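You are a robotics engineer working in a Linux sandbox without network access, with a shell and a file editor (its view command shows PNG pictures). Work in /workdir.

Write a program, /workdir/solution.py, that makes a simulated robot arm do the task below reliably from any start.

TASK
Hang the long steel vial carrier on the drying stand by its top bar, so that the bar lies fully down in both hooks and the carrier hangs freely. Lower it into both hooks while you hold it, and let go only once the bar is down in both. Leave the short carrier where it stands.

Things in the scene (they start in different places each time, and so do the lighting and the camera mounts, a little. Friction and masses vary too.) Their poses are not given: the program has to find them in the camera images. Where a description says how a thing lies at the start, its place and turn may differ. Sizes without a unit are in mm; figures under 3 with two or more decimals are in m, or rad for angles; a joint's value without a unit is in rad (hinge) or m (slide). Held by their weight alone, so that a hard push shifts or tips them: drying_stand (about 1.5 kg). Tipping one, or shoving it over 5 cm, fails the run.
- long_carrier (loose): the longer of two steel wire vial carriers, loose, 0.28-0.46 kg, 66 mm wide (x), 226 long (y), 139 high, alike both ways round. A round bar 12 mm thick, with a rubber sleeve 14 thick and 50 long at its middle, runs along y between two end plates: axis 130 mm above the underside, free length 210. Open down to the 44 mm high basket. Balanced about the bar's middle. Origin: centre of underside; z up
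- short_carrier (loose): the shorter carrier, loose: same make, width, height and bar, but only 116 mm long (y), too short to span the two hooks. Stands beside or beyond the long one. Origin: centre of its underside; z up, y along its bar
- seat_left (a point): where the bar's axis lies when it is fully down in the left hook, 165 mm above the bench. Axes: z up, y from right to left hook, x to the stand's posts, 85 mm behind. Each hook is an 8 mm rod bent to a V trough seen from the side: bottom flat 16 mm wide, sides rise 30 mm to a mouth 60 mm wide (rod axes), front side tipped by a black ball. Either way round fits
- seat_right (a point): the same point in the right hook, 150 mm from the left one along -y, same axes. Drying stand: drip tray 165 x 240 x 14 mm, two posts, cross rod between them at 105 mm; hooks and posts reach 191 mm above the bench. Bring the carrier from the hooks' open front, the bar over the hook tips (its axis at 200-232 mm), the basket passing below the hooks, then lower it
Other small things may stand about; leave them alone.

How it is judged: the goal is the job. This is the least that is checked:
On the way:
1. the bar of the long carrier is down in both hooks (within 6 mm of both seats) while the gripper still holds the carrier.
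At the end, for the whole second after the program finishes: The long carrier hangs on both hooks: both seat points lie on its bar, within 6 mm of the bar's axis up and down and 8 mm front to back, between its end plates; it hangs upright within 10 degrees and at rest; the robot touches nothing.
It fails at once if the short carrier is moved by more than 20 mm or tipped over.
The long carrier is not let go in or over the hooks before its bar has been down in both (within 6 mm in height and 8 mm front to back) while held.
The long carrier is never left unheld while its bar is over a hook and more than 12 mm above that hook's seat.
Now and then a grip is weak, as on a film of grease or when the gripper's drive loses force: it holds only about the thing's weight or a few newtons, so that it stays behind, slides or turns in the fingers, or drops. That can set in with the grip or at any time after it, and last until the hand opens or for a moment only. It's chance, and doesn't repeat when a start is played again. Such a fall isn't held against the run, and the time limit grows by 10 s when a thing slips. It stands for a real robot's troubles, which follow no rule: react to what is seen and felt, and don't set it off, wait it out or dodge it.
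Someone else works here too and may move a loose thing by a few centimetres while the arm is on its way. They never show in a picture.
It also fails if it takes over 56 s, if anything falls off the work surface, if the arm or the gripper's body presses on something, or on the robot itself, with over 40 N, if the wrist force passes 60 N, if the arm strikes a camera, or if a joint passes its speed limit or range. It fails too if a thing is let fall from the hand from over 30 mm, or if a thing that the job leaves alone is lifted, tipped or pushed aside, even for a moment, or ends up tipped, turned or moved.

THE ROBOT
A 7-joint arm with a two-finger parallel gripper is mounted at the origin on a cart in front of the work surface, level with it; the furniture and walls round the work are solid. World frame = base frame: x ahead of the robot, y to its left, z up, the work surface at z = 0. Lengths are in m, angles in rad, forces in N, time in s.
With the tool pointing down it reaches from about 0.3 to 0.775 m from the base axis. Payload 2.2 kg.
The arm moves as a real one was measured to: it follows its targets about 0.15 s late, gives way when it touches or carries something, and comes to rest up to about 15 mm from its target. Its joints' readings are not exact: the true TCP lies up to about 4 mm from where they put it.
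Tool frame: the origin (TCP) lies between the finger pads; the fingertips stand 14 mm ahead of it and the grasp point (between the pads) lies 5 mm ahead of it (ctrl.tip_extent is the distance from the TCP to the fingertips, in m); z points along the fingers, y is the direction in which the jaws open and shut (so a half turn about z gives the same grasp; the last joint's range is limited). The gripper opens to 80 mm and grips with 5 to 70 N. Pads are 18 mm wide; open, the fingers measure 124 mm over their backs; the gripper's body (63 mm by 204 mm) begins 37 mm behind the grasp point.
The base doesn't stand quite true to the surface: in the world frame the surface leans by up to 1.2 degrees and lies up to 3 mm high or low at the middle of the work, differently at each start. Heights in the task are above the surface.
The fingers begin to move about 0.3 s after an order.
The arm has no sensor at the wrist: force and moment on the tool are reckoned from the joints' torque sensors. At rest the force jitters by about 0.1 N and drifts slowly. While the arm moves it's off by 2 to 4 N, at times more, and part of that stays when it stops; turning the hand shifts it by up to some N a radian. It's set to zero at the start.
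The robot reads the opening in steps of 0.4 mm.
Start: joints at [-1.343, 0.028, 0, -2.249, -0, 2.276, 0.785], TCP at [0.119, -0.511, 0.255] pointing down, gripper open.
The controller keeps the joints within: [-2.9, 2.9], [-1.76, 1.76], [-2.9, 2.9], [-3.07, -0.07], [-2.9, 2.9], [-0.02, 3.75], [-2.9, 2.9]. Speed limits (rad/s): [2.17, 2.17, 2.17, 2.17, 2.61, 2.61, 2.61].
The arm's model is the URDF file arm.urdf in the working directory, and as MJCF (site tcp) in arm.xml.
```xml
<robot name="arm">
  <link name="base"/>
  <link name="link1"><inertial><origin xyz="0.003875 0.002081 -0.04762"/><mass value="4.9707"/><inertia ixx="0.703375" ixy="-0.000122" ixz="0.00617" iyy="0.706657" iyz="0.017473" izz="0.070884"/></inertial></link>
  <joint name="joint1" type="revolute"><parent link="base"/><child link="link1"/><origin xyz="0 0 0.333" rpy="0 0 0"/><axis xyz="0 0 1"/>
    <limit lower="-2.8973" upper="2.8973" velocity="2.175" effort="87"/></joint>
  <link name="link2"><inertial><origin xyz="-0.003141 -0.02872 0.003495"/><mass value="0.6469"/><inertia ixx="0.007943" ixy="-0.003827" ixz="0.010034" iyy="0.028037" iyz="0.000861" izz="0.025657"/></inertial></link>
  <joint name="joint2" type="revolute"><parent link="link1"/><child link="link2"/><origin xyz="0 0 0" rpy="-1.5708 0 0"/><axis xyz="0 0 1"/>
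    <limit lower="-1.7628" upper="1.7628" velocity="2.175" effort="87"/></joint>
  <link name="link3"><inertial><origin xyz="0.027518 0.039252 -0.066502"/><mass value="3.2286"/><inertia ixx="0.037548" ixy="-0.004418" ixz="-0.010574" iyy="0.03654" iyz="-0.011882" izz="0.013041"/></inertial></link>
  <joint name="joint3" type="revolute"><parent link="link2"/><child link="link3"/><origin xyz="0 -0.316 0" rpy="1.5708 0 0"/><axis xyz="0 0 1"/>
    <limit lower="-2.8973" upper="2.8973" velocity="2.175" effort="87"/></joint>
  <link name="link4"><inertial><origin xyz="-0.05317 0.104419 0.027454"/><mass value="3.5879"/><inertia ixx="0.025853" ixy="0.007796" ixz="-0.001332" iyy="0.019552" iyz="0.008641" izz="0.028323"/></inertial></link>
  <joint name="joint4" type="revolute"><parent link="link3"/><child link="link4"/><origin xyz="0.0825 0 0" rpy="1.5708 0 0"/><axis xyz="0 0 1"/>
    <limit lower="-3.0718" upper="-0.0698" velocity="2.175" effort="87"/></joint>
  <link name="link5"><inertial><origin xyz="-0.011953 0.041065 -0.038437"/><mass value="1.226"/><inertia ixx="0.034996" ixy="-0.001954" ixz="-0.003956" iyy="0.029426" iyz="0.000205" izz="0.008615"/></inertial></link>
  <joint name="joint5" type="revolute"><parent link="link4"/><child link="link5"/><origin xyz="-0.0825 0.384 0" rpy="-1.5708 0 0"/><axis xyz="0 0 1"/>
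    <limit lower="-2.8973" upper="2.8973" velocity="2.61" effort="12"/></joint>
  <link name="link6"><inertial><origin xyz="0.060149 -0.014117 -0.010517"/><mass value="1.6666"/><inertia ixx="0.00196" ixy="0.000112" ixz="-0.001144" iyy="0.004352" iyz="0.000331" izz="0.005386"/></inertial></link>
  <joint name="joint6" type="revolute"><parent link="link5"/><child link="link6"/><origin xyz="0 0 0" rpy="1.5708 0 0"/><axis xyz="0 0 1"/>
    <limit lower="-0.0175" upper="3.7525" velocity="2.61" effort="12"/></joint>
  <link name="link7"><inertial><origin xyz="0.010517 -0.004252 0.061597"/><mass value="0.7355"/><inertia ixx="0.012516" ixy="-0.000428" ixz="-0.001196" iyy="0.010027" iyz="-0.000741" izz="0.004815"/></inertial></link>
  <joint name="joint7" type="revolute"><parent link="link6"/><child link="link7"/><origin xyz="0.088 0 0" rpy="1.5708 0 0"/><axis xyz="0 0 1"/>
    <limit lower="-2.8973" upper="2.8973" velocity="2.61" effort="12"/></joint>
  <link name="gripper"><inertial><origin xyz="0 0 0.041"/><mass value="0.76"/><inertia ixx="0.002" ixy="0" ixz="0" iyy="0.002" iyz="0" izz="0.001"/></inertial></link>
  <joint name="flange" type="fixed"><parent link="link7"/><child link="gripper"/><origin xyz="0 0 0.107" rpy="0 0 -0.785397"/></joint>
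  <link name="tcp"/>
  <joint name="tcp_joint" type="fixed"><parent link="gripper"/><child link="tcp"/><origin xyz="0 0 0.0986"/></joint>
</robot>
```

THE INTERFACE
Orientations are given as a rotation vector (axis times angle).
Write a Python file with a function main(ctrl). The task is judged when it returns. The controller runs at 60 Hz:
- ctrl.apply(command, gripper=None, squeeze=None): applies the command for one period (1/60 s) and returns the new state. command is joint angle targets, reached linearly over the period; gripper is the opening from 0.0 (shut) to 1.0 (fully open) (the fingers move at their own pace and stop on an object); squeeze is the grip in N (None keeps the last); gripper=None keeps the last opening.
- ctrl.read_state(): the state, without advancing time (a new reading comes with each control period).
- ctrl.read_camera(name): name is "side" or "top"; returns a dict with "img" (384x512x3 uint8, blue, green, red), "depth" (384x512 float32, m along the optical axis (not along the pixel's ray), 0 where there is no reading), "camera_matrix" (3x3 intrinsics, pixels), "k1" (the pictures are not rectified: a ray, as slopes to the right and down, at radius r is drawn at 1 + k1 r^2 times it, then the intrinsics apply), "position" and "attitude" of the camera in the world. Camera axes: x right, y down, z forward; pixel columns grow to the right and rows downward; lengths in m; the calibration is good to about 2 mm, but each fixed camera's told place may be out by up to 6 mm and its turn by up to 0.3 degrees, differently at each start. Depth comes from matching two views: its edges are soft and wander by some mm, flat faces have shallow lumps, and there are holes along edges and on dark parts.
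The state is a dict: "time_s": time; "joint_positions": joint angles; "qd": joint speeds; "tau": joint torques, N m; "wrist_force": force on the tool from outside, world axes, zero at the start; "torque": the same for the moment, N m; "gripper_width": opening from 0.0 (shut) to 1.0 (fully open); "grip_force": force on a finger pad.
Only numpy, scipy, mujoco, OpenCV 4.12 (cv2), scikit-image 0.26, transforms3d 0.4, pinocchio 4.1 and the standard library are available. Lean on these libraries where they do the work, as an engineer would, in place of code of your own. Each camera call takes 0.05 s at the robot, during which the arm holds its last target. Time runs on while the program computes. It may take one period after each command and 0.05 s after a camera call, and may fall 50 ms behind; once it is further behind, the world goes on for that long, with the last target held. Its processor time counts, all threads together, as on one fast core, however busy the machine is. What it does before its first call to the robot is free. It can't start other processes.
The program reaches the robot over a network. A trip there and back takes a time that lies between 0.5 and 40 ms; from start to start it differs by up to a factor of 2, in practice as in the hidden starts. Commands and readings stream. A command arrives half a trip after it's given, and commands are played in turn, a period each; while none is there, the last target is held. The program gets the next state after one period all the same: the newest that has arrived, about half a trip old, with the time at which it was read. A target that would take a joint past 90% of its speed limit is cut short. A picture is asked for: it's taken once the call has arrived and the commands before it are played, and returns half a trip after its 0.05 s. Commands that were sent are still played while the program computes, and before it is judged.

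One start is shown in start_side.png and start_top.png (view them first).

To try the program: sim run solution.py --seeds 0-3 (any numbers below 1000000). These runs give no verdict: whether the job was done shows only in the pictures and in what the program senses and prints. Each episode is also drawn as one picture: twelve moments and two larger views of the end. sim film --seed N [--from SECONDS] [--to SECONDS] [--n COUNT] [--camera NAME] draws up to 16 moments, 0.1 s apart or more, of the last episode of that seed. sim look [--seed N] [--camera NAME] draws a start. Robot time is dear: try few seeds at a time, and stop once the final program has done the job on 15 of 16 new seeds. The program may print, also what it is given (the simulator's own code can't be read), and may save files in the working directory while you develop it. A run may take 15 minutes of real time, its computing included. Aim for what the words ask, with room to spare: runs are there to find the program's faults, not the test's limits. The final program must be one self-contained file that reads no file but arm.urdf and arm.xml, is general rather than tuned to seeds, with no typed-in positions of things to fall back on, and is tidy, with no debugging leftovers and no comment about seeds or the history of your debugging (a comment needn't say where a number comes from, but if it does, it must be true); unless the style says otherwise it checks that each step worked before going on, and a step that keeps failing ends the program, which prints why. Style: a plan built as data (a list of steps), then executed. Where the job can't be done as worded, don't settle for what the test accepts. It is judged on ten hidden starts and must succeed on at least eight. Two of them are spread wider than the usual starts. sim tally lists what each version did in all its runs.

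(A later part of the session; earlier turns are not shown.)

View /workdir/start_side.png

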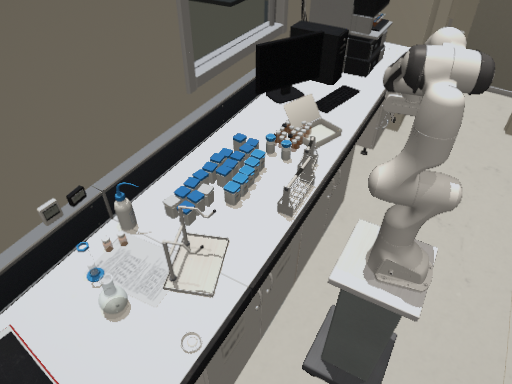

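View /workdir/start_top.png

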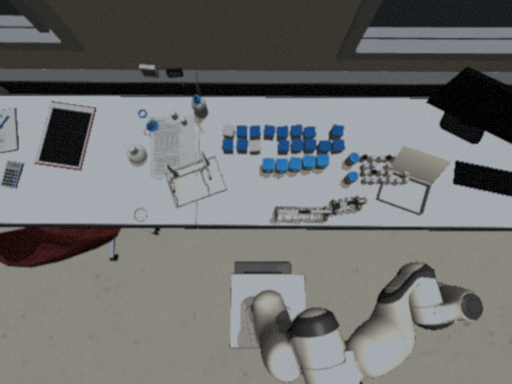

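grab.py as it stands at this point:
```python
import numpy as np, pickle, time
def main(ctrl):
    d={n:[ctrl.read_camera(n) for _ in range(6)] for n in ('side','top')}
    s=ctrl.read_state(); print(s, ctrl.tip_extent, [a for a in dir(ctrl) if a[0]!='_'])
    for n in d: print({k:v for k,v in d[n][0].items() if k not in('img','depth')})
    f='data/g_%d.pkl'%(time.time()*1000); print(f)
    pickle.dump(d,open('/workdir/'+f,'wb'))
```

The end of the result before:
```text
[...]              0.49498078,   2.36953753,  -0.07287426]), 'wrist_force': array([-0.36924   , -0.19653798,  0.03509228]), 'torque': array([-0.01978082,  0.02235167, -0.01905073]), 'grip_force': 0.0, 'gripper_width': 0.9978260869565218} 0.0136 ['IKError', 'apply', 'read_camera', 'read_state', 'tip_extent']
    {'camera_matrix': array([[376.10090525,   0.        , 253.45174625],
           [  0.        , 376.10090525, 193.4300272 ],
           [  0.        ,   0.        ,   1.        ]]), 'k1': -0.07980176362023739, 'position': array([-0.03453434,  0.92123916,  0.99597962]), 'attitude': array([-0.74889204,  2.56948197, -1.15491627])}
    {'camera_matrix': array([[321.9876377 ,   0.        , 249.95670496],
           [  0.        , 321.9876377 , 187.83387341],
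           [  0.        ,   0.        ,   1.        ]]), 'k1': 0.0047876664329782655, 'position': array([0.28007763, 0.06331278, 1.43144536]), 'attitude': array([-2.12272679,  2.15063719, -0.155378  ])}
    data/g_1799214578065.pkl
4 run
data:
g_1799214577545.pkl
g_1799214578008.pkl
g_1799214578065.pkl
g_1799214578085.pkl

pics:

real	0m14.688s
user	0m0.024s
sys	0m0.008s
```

```bash
cd /workdir; cd data; mv g_1799214577545.pkl s0.pkl; mv g_1799214578008.pkl s1.pkl; mv g_1799214578085.pkl s2.pkl; mv g_1799214578065.pkl s3.pkl; cd ..
sim run grab.py --seeds 4-15 | grep -E "^seed|data/" | paste - - | awk '{gsub(":","",$2); system("mv "$NF" data/s"$2".pkl")}'
cat > v.py <<'E'
import pickle,numpy as np,cv2
D=[pickle.load(open(f'data/s{i}.pkl','rb')) for i in range(16)]
t=[cv2.resize(d['top'][0]['img'][60:280,90:440],None,fx=1.4,fy=1.4) for d in D]
cv2.imwrite('a.png',np.vstack([np.hstack(t[i:i+4]) for i in range(0,16,4)]))
d=D[0]
rows=[]
for n,sl in(('top',np.s_[130:250,150:390]),('side',np.s_[125:305,130:370])):
    im=np.mean([f['img'] for f in d[n]],0).astype(np.uint8)
    f=d[n][0]
    from scipy.spatial.transform import Rotation as Ro
    v,u=np.mgrid[:384,:512]
    xy=cv2.undistortPoints(np.stack([u,v],-1).reshape(-1,1,2).astype(float),f['camera_matrix'],np.array([f['k1'],0,0,0])).reshape(384,512,2)
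    P=np.dstack([xy,np.ones((384,512))])*f['depth'][...,None]@Ro.from_rotvec(f['attitude']).as_matrix().T+f['position']
    h=cv2.applyColorMap(np.clip((P[...,2]+.02)/.22*255,0,255).astype(np.uint8),cv2.COLORMAP_TURBO);h[f['depth']==0]=0
    rows.append(np.hstack([cv2.resize(im[sl],None,fx=4,fy=4,interpolation=cv2.INTER_CUBIC),cv2.resize(h[sl],None,fx=4,fy=4,interpolation=0)]))
    dd=np.array([f['depth'][sl] for f in d[n]]);print(np.median(dd.std(0)),np.median(np.std([f['img'][sl] for f in d[n]],0)))
cv2.imwrite('b.png',np.vstack(rows))
E
python3 v.py
```

View /workdir/a.png

View /workdir/b.png

```text
0.0033704974 1.674979270186815
0.0038779594 0.0
```

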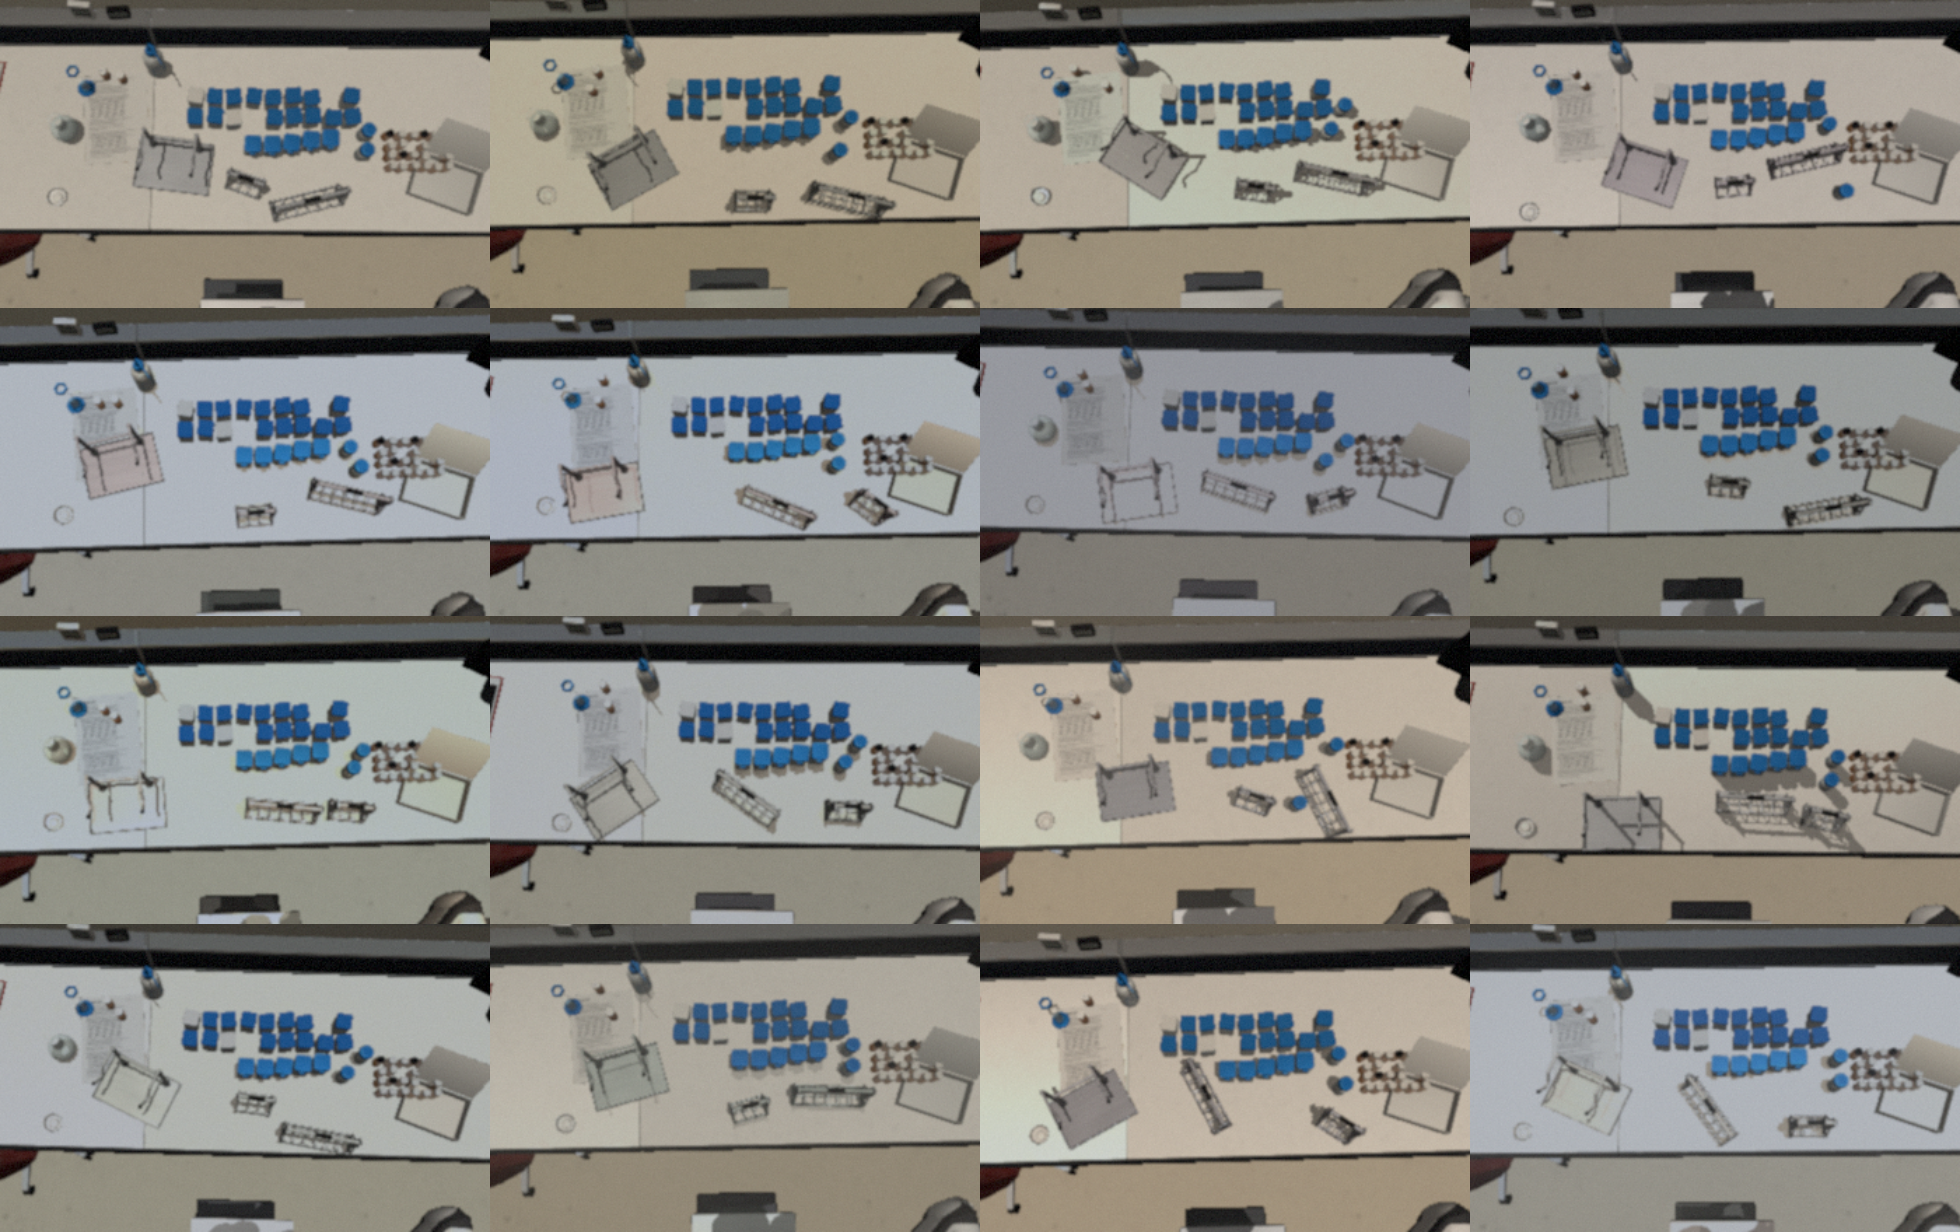

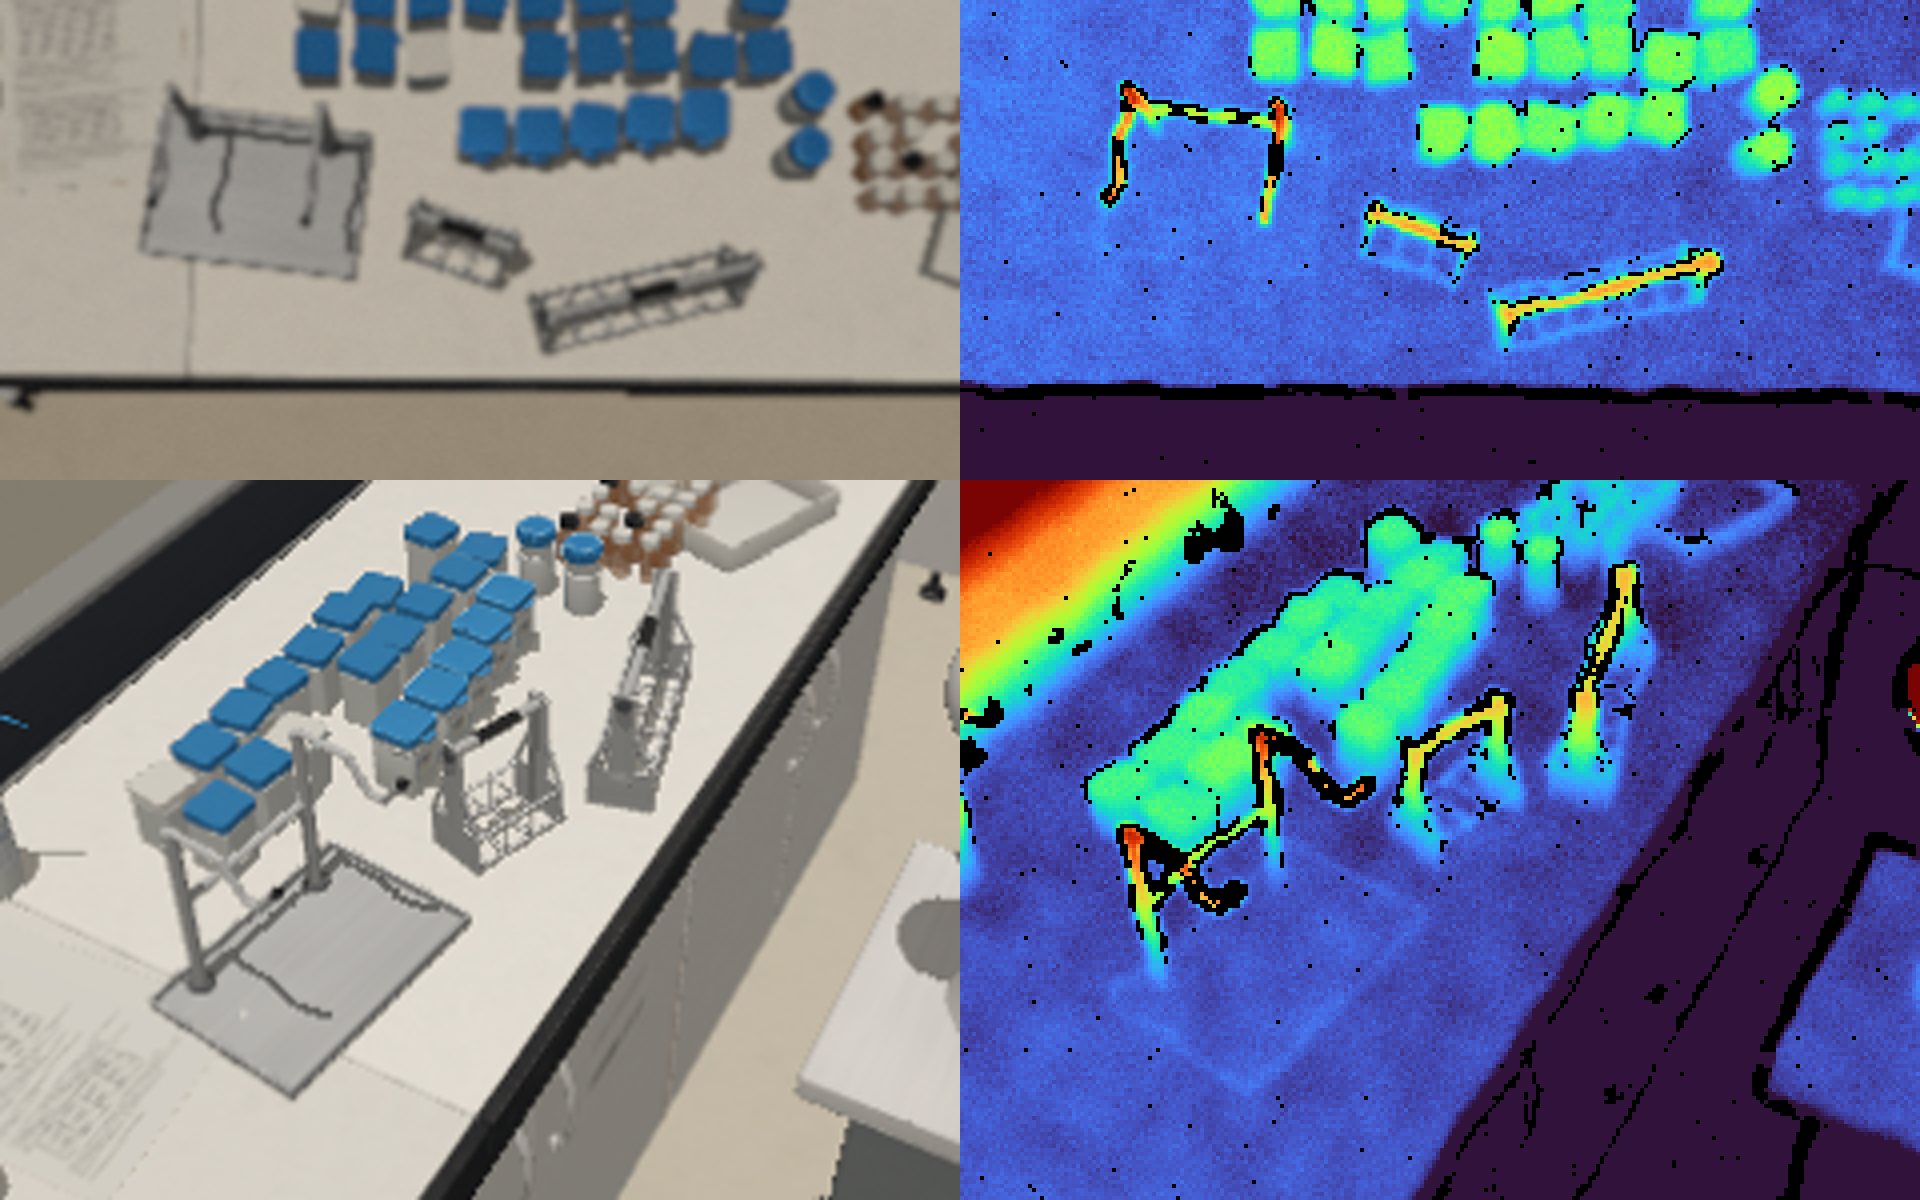

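```bash
cd /workdir; python3 -c "import matplotlib; print(matplotlib.__version__)"; cat > v2.py <<'E'
import pickle,numpy as np,cv2
from scipy.spatial.transform import Rotation as Ro
def cloud(fs):
    f=fs[0]
    v,u=np.mgrid[:384,:512]
    xy=cv2.undistortPoints(np.stack([u,v],-1).reshape(-1,1,2).astype(float),f['camera_matrix'],np.array([f['k1'],0,0,0])).reshape(384,512,2)
    r=np.dstack([xy,np.ones((384,512))])@Ro.from_rotvec(f['attitude']).as_matrix().T
    return np.vstack([(r*g['depth'][...,None]+f['position'])[g['depth']>0] for g in fs])
def plane(P):
    P=P[(P[:,0]>.25)&(P[:,0]<.8)&(abs(P[:,1])<.65)&(abs(P[:,2])<.04)]
    A=np.c_[P[:,:2],np.ones(len(P))];m=np.ones(len(P),bool)
    for t in(.02,.012,.008,.008,.008):
        c=np.linalg.lstsq(A[m],P[m,2],rcond=None)[0];m=abs(A@c-P[:,2])<t
    return c
if __name__=='__main__':
  ims=[]
  for i in range(16):
    d=pickle.load(open(f'data/s{i}.pkl','rb'));o=[]
    for n in('top','side'):
        P=cloud(d[n]);c=plane(P);o+=[np.degrees(c[:2]).round(2),round(1e3*c@[.45,.1,1],1)]
        h=P[:,2]-P[:,:2]@c[:2]-c[2]
        m=(h>.03)&(h<.3)&(P[:,0]>.15)&(P[:,0]<.85)&(abs(P[:,1]-.1)<.7)
        P=P[m];h=h[m];k=np.argsort(h);P=P[k];h=h[k]
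        im=np.zeros((350,700),np.uint8);im[((.85-P[:,0])*500).astype(int),((.8-P[:,1])*500).astype(int)]=np.clip(h/.22*255,0,255)
        if i in(0,3,5,10,11,14):ims.append(cv2.applyColorMap(im,cv2.COLORMAP_TURBO))
    print(i,o)
  cv2.imwrite('a.png',np.vstack([np.hstack(ims[j:j+6:2]) for j in(0,1,6,7)]))
E
python3 v2.py
```

View /workdir/a.png

```text
0 [array([0.08, 0.65]), np.float64(6.1), array([-0.04,  0.75]), np.float64(-3.3)]
1 [array([-1.  ,  0.15]), np.float64(4.3), array([-0.8 , -0.14]), np.float64(0.2)]
2 [array([0.39, 0.93]), np.float64(3.2), array([0.79, 0.99]), np.float64(-3.6)]
3 [array([1.12, 0.12]), np.float64(3.8), array([1.38, 0.02]), np.float64(1.7)]
4 [array([-0.66, -0.21]), np.float64(-0.9), array([-0.55, -0.04]), np.float64(-3.4)]
5 [array([-0.08,  1.03]), np.float64(-0.9), array([0.11, 1.11]), np.float64(-2.7)]
6 [array([-0.76,  0.06]), np.float64(7.6), array([-0.51,  0.16]), np.float64(4.0)]
7 [array([0.9 , 0.97]), np.float64(4.7), array([0.72, 0.91]), np.float64(2.2)]
8 [array([-0.36, -0.06]), np.float64(-4.2), array([-0.38, -0.25]), np.float64(2.4)]
9 [array([-0.69, -0.37]), np.float64(4.0), array([-0.96, -0.12]), np.float64(-10.1)]
10 [array([-0.74,  0.67]), np.float64(-2.4), array([-0.77,  0.56]), np.float64(-2.3)]
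11 [array([ 0.19, -0.41]), np.float64(-3.0), array([ 0.46, -0.33]), np.float64(-2.8)]
12 [array([ 1.04, -0.37]), np.float64(1.3), array([ 1.01, -0.75]), np.float64(1.4)]
13 [array([-0.27,  0.32]), np.float64(5.8), array([-0.79,  0.34]), np.float64(2.5)]
14 [array([ 0.54, -0.45]), np.float64(4.8), array([ 0.67, -0.48]), np.float64(-5.5)]
15 [array([0.15, 1.03]), np.float64(4.1), array([0.22, 0.9 ]), np.float64(-1.1)]
Traceback (most recent call last):
  File "<string>", line 1, in <module>
    import matplotlib; print(matplotlib.__version__)
    ^^^^^^^^^^^^^^^^^
ModuleNotFoundError: No module named 'matplotlib'
```

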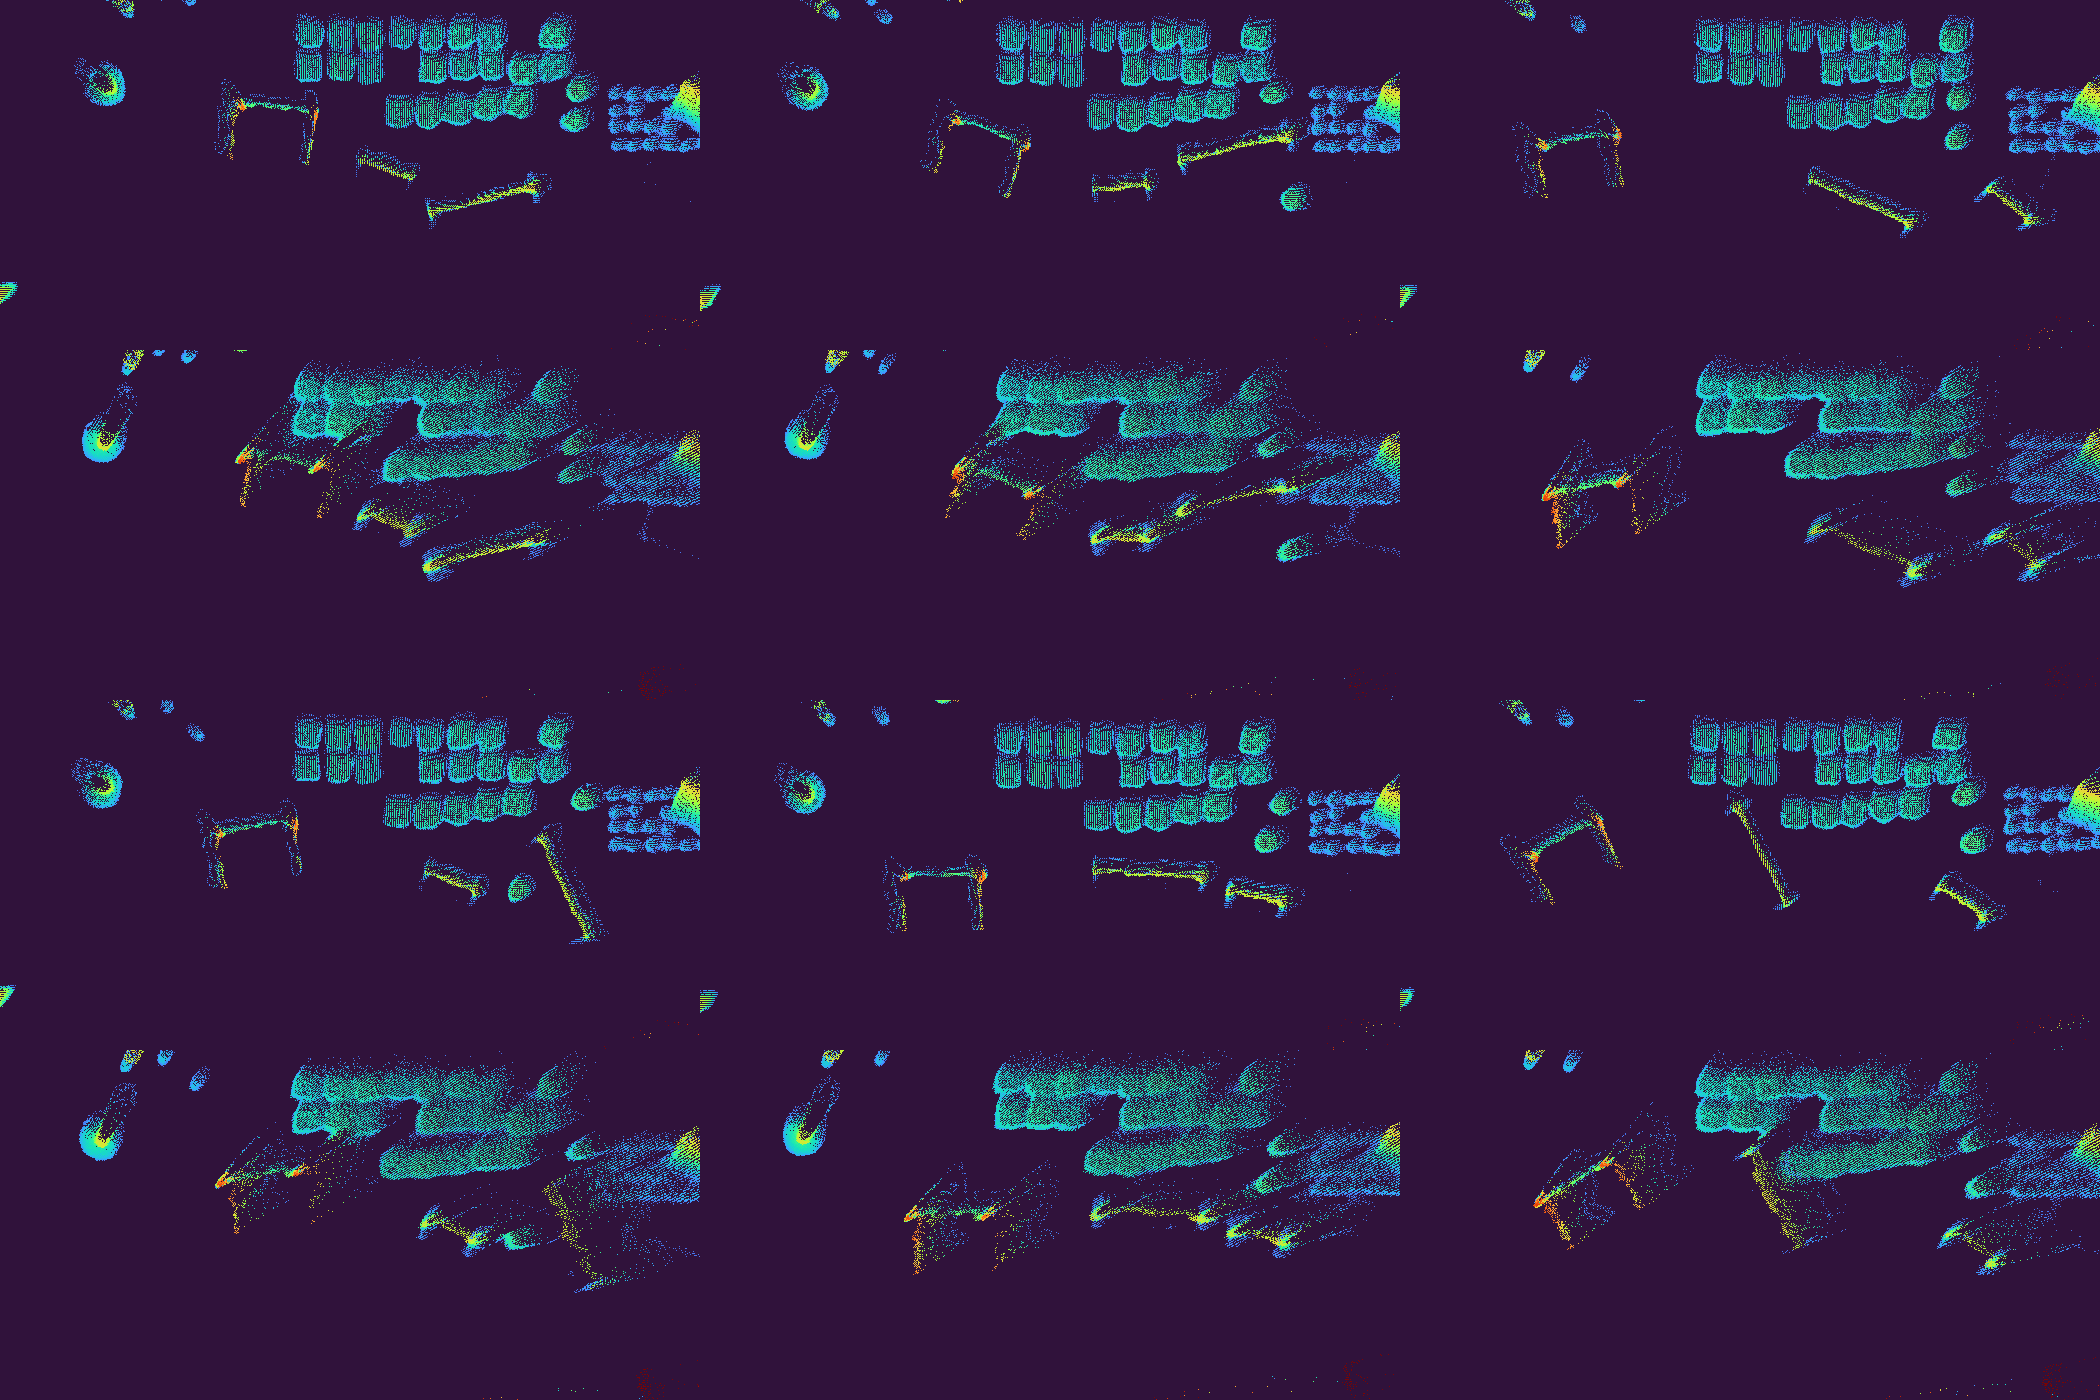

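```bash
cd /workdir; cat > vis.py <<'E'
from dataclasses import dataclass

import cv2
import mujoco
import numpy as np
from scipy.optimize import least_squares
from scipy.spatial.transform import Rotation

# ---------------------------------------------------------------- geometry

BAR_HEIGHT = 0.130
BAR_HALF = 0.109
SEAT_HEIGHT = 0.165
HOOK_Y = 0.075
POST_X = 0.085

CELL = 0.004
WORK_AREA = np.array([[0.16, -0.70], [0.80, 0.76]])


@dataclass
class Pose:
    """A frame within the bench frame."""
    p: np.ndarray
    yaw: float
    pitch: float = 0.0      # about its own x: the +y end goes up

    @property
    def R(self):
        return Rotation.from_euler("ZX", [self.yaw, self.pitch]).as_matrix()

    def apply(self, points):
        return np.asarray(points) @ self.R.T + self.p

    def local(self, points):
        return (np.asarray(points) - self.p) @ self.R


def chain(*points):
    return list(zip(points, points[1:]))


def along(rods, spacing):
    """Points spread evenly over the rods."""
    return np.vstack([np.linspace(a, b, 2 + int(np.linalg.norm(np.subtract(b, a)) / spacing))
                      for a, b in rods])


@dataclass
class Shape:
    """A thing as the cameras see it: rod axes, points on it, and points in the air round it."""
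    rods: np.ndarray
    solid: np.ndarray
    air: np.ndarray
    symmetry: float


def stand_shape():
    """Origin midway between the seats."""
    rods = chain((POST_X, -HOOK_Y, -0.06), (POST_X, HOOK_Y, -0.06))
    for y in (-HOOK_Y, HOOK_Y):
        rods += chain((-0.03, y, 0.02), (-0.008, y, -0.01), (0.008, y, -0.01), (0.03, y, 0.02),
                      (POST_X, y, 0.02), (POST_X, y, -0.10))
    solid = along(rods, 0.015)
    upper = solid[solid[:, 2] > -0.03][::2]
    air = np.vstack([upper + (0, 0.025, 0), upper - (0, 0.025, 0),
                     along(chain((0.06, -0.04, -0.06), (0.06, 0.04, -0.06)), 0.015)])
    return Shape(np.array(rods), solid, air, 2 * np.pi)


def carrier_shape():
    """Origin at the middle of the bar."""
    rods = chain((0, -BAR_HALF, -0.06), (0, -BAR_HALF, 0), (0, BAR_HALF, 0), (0, BAR_HALF, -0.06))
    ring = chain((0.026, -0.13, 0), (0.026, 0.13, 0), (-0.026, 0.13, 0), (-0.026, -0.13, 0),
                 (0.026, -0.13, 0))
    return Shape(np.array(rods), along(rods, 0.01), along(ring, 0.015), np.pi)


STAND = stand_shape()
CARRIER = carrier_shape()

# ---------------------------------------------------------------- vision


class Camera:
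    """A fixed depth camera: its pose and its latest pictures."""

    def __init__(self, ctrl, name):
        self.ctrl, self.name = ctrl, name
        shot = ctrl.read_camera(name)
        self.K, self.k1 = shot["camera_matrix"], shot["k1"]
        self.R = Rotation.from_rotvec(shot["attitude"]).as_matrix()
        self.p = np.array(shot["position"], float)
        rows, cols = shot["depth"].shape
        pixels = np.dstack(np.meshgrid(np.arange(cols), np.arange(rows))).astype(float)
        slopes = cv2.undistortPoints(pixels.reshape(-1, 1, 2), self.K, np.array([self.k1, 0, 0, 0]))
        self.rays = np.dstack([slopes.reshape(rows, cols, 2), np.ones((rows, cols))])
        self.depth = shot["depth"]

    def capture(self, count):
        """Average the depth over some pictures, leaving out the holes."""
        depths = np.array([self.ctrl.read_camera(self.name)["depth"] for _ in range(count)])
        self.depth = depths.sum(0) / np.maximum((depths > 0).sum(0), 1)

    def cloud(self):
        valid = self.depth > 0
        return (self.rays[valid] * self.depth[valid, None]) @ self.R.T + self.p

    def evidence(self, points):
        """Per point: 1 if a surface is seen there, -1 if seen through, 0 if hidden."""
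        local = (points - self.p) @ self.R
        slopes = local[..., :2] / local[..., 2:]
        slopes *= 1 + self.k1 * (slopes ** 2).sum(-1, keepdims=True)
        pixel = np.rint(slopes * self.K.diagonal()[:2] + self.K[:2, 2]).astype(int)
        inside = np.clip(pixel, 0, np.array(self.depth.shape[::-1]) - 1)
        depth = self.depth[inside[..., 1], inside[..., 0]]
        behind = depth - local[..., 2]
        value = np.interp(behind, [-0.03, -0.015, 0.01, 0.06], [0, 1, 1, -1])
        return np.where(depth > 0, value, 0.3) * (pixel == inside).all(-1)

    def squash(self, points, distance):
        """View coordinates in which an error along the ray counts for little."""
        local = (points - self.p) @ self.R
        return np.concatenate([local[..., :2] / local[..., 2:] * distance, 0.2 * local[..., 2:]], -1)


def fit_plane(points):
    """(a, b, c) of the bench's plane z = a x + b y + c."""
    near = (points[:, :2] > WORK_AREA[0]).all(1) & (points[:, :2] < WORK_AREA[1]).all(1)
    points = points[near & (abs(points[:, 2]) < 0.04)]
    terms = np.c_[points[:, :2], np.ones(len(points))]
    keep = np.ones(len(points), bool)
    for tolerance in (0.02, 0.012, 0.008, 0.006, 0.005, 0.005):
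        plane = np.linalg.lstsq(terms[keep], points[keep, 2], rcond=None)[0]
        keep = abs(terms @ plane - points[:, 2]) < tolerance
    return plane


def plane_frame(plane):
    """Rotation and origin of a frame that lies in the plane."""
    return Rotation.from_rotvec([plane[1], -plane[0], 0]).as_matrix(), np.array([0, 0, plane[2]])


def level_cameras(cameras):
    """Put each camera into the bench frame by its own view of the bench; return that frame."""
    planes = [fit_plane(camera.cloud()) for camera in cameras]
    R, origin = plane_frame(np.mean(planes, 0))
    for camera, plane in zip(cameras, planes):
        own_R, own_origin = plane_frame(plane)
        height = (camera.p - own_origin) @ own_R[:, 2]
        camera.p = np.r_[((camera.p - origin) @ R)[:2], height]
        camera.R = own_R.T @ camera.R
    return R, origin


def search(cameras, shape, height, area=WORK_AREA):
    """The best match of the shape over a grid of places and turns."""
    pad = int(np.linalg.norm(shape.air[:, :2], axis=1).max() / CELL) + 2
    size = np.ceil((area[1] - area[0]) / CELL).astype(int)
    grid = area[0] + CELL * (np.moveaxis(np.indices(size + 2 * pad), 0, -1) - pad)
    points = np.vstack([shape.solid, shape.air])
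    levels = np.round(points[:, 2] / 0.02) * 0.02
    weights = np.r_[np.full(len(shape.solid), 1 / len(shape.solid)),
                    np.full(len(shape.air), -0.7 / len(shape.air))].astype(np.float32)
    layers = {}
    for level in set(levels):
        cells = np.dstack([grid, np.full(grid.shape[:2], height + level)])
        layers[level] = sum(camera.evidence(cells) for camera in cameras).astype(np.float32)
    best, best_score = None, -np.inf
    for yaw in np.arange(-shape.symmetry / 2, shape.symmetry / 2, np.radians(3)):
        shifts = np.rint(Pose(np.zeros(3), yaw).apply(points)[:, :2] / CELL).astype(int) + pad
        score = np.zeros(size, np.float32)
        for (i, j), level, weight in zip(shifts, levels, weights):
            score += weight * layers[level][i:i + size[0], j:j + size[1]]
        if score.max() > best_score:
            cell = np.array(np.unravel_index(score.argmax(), size))
            best, best_score = Pose(np.r_[area[0] + CELL * cell, height], yaw), score.max()
    return best


def rod_offsets(points, rods):
    """The vector to each point from the nearest of the rods."""
    start, span = rods[:, 0], rods[:, 1] - rods[:, 0]
    offsets = points[:, None] - start
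    share = np.clip((offsets * span).sum(-1) / (span ** 2).sum(-1), 0, 1)
    offsets -= share[..., None] * span
    return offsets[np.arange(len(points)), (offsets ** 2).sum(-1).argmin(1)]


def refine(cameras, shape, pose, ignore=None):
    """Fit the shape's place and turn to the depth pixels that lie on its rods."""
    views = []
    for camera in cameras:
        cloud = camera.cloud()
        cloud = cloud[(abs(cloud - pose.p) < 0.17).all(1)]
        cloud = cloud[cloud[:, 2] > pose.p[2] + shape.rods[..., 2].min()]
        if ignore:
            cloud = cloud[~ignore(cloud)]
        distance = (pose.p - camera.p) @ camera.R[:, 2]
        views.append((camera, distance, camera.squash(cloud, distance)))

    def posed(x):
        return Pose(np.r_[x[:2], pose.p[2]], x[2])

    def offsets(x, chosen):
        rods = posed(x).apply(shape.rods)
        return [rod_offsets(seen, camera.squash(rods, distance)) for camera, distance, seen in chosen]

    x = np.r_[pose.p[:2], pose.yaw]
    for gate in (0.014, 0.011, 0.011):
        chosen = [(camera, distance, seen[(np.linalg.norm(off, axis=1) < gate) & (abs(off[:, 2]) < 0.007)])
                  for (camera, distance, seen), off in zip(views, offsets(x, views))]
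        x = least_squares(lambda x: np.vstack(offsets(x, chosen))[:, :2].ravel(), x,
                          x_scale=[1, 1, 10], max_nfev=8).x
    return posed(x)


def match(cameras, shape, pose):
    return [(c.evidence(pose.apply(shape.solid)).mean().round(2), c.evidence(pose.apply(shape.air)).mean().round(2)) for c in cameras]
E
cat > t1.py <<'E'
import pickle,time,sys
from vis import *
np.set_printoptions(precision=1,suppress=True,linewidth=200,legacy='1.25')
class C:
    def __init__(s,d):s.d=d;s.i=0
    def read_camera(s,n):s.i+=1;return s.d[n][s.i%6]
def proj(c,P):
    l=(P-c.p)@c.R;s=l[:,:2]/l[:,2:];s*=1+c.k1*(s**2).sum(1,keepdims=True);return s*c.K[0,0]+c.K[:2,2]
T=[]
for i in range(16):
    d=pickle.load(open(f'data/s{i}.pkl','rb'));ct=C(d)
    cams=[Camera(ct,n) for n in('top','side')]
    for c in cams:c.capture(5)
    t=time.process_time();level_cameras(cams);row=[]
    for sh,h in((STAND,.165),(CARRIER,.13)):
        p=search(cams,sh,h);a,b=[refine([c],sh,p) for c in cams]
        print(i,p.p[:2]*1e3,round(np.degrees(p.yaw)),'diff',(a.p-b.p)[:2]*1e3,np.degrees(a.yaw-b.yaw).round(1),match(cams[:1],sh,a),match(cams[1:],sh,b),round(time.process_time()-t,2))
        for c,q in zip(cams,(a,b)):
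            o=np.rint(proj(c,q.p[None])[0]).astype(int)-(50,40)
            im=cv2.resize(d[c.name][0]['img'][o[1]:o[1]+90,o[0]:o[0]+100],None,fx=5,fy=5,interpolation=cv2.INTER_CUBIC)
            for u in proj(c,q.apply(sh.solid)):cv2.circle(im,tuple(np.rint((u-o+.5)*5-.5).astype(int).tolist()),1,(0,0,255),-1)
            row.append(im)
    T.append(np.hstack(row))
cv2.imwrite('a.png',np.vstack([T[i] for i in(1,10,11)]))
E
OMP_NUM_THREADS=1 OPENBLAS_NUM_THREADS=1 python3 t1.py
```

View /workdir/a.png

```text
0 [544. 256.] -9 diff [ 5.9 -3.9] 1.1 [(0.21, -1.0)] [(0.27, -0.79)] 0.53
0 [ 444. -164.] 12 diff [ 5.6 -1. ] 0.7 [(0.69, -1.0)] [(0.91, -0.97)] 0.75
1 [508. 312.] 27 diff [-0.3  4.3] -0.1 [(0.12, -1.0)] [(0.39, -0.88)] 0.42
1 [ 416. -340.] -15 diff [3.1 8.7] 0.8 [(0.75, -1.0)] [(0.6, -0.86)] 0.63
2 [564. 292.] -36 diff [ 9.9 -4.8] -1.1 [(0.36, -1.0)] [(0.31, -1.0)] 0.48
2 [ 500. -316.] -15 diff [ 4.3 -3.7] 0.1 [(0.81, -1.0)] [(0.52, -0.96)] 0.67
3 [504. 244.] -18 diff [ 5.  -4.9] 0.1 [(0.25, -1.0)] [(0.21, -0.96)] 0.44
3 [ 552. -264.] 12 diff [ 7.6 -6. ] 0.4 [(0.68, -1.0)] [(0.74, -0.96)] 0.65
4 [588. 388.] 12 diff [-2.  5.] -1.0 [(0.3, -1.0)] [(0.36, -0.72)] 0.46
4 [ 488. -304.] -15 diff [-6.3  7.7] -0.9 [(0.91, -1.0)] [(0.69, -0.95)] 0.67
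5 [488. 424.] 9 diff [2.8 3. ] -0.9 [(0.38, -1.0)] [(0.44, -0.9)] 0.45
5 [ 444. -120.] -24 diff [2.5 9.7] 0.4 [(0.8, -1.0)] [(0.73, -0.95)] 0.65
6 [460. 280.] 9 diff [ 3.6 -2.2] 0.9 [(0.13, -1.0)] [(0.42, -0.88)] 0.48
6 [492. -32.] -18 diff [4.1 5.8] -1.3 [(0.74, -1.0)] [(0.73, -0.96)] 0.67
7 [580. 392.] 9 diff [-2.5 -7.9] 0.4 [(0.3, -1.0)] [(0.3, -0.79)] 0.48
7 [ 416. -344.] 9 diff [-2.5  3.5] 0.1 [(0.76, -1.0)] [(0.82, -0.9)] 0.68
8 [472. 372.] 3 diff [3.9 3.3] 0.5 [(0.31, -0.97)] [(0.28, -0.83)] 0.45
8 [ 460. -112.] -6 diff [6.3 5.6] 0.3 [(0.71, -1.0)] [(0.83, -0.96)] 0.65
9 [480. 404.] 36 diff [3.1 0.7] -0.8 [(0.27, -1.0)] [(0.36, -0.84)] 0.5
9 [500.   0.] -36 diff [0.9 2.3] -1.1 [(0.65, -1.0)] [(0.67, -0.99)] 0.71
10 [508. 276.] 6 diff [ 0.8 -7.8] 1.6 [(0.29, -1.0)] [(0.26, -0.79)] 0.46
10 [ 472. -324.] -66 diff [ 2.3 -2.7] 0.9 [(0.83, -1.0)] [(-0.05, -0.97)] 0.66
11 [424. 308.] 3 diff [-11.8  -0.3] 0.5 [(0.17, -1.0)] [(0.3, -0.95)] 0.44
11 [508. -96.] -3 diff [-11.8   3.6] -1.3 [(0.7, -1.0)] [(0.65, -0.94)] 0.64
12 [528. 364.] -24 diff [ 0.4 -6.9] -0.4 [(0.34, -1.0)] [(0.39, -1.0)] 0.46
12 [ 408. -220.] -9 diff [-1.1 -2.5] -0.7 [(0.73, -1.0)] [(0.64, -0.9)] 0.65
13 [564. 356.] 18 diff [-0.6  3.1] -1.6 [(0.27, -1.0)] [(0.39, -0.88)] 0.43
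13 [ 504. -268.] -3 diff [-0.7  0.8] -0.1 [(0.83, -1.0)] [(0.62, -0.89)] 0.62
14 [504. 424.] 30 diff [-6.8  7.4] -1.7 [(0.25, -1.0)] [(0.48, -0.82)] 0.46
14 [540.  72.] -63 diff [-4.6 11.8] 0.4 [(0.75, -0.99)] [(0.33, -1.0)] 0.66
15 [512. 436.] -24 diff [ 7.5 -5.7] 0.2 [(0.15, -1.0)] [(0.5, -0.97)] 0.48
15 [480.  40.] -54 diff [ 6.8 -3.6] -2.0 [(0.7, -1.0)] [(0.3, -1.0)] 0.68
```

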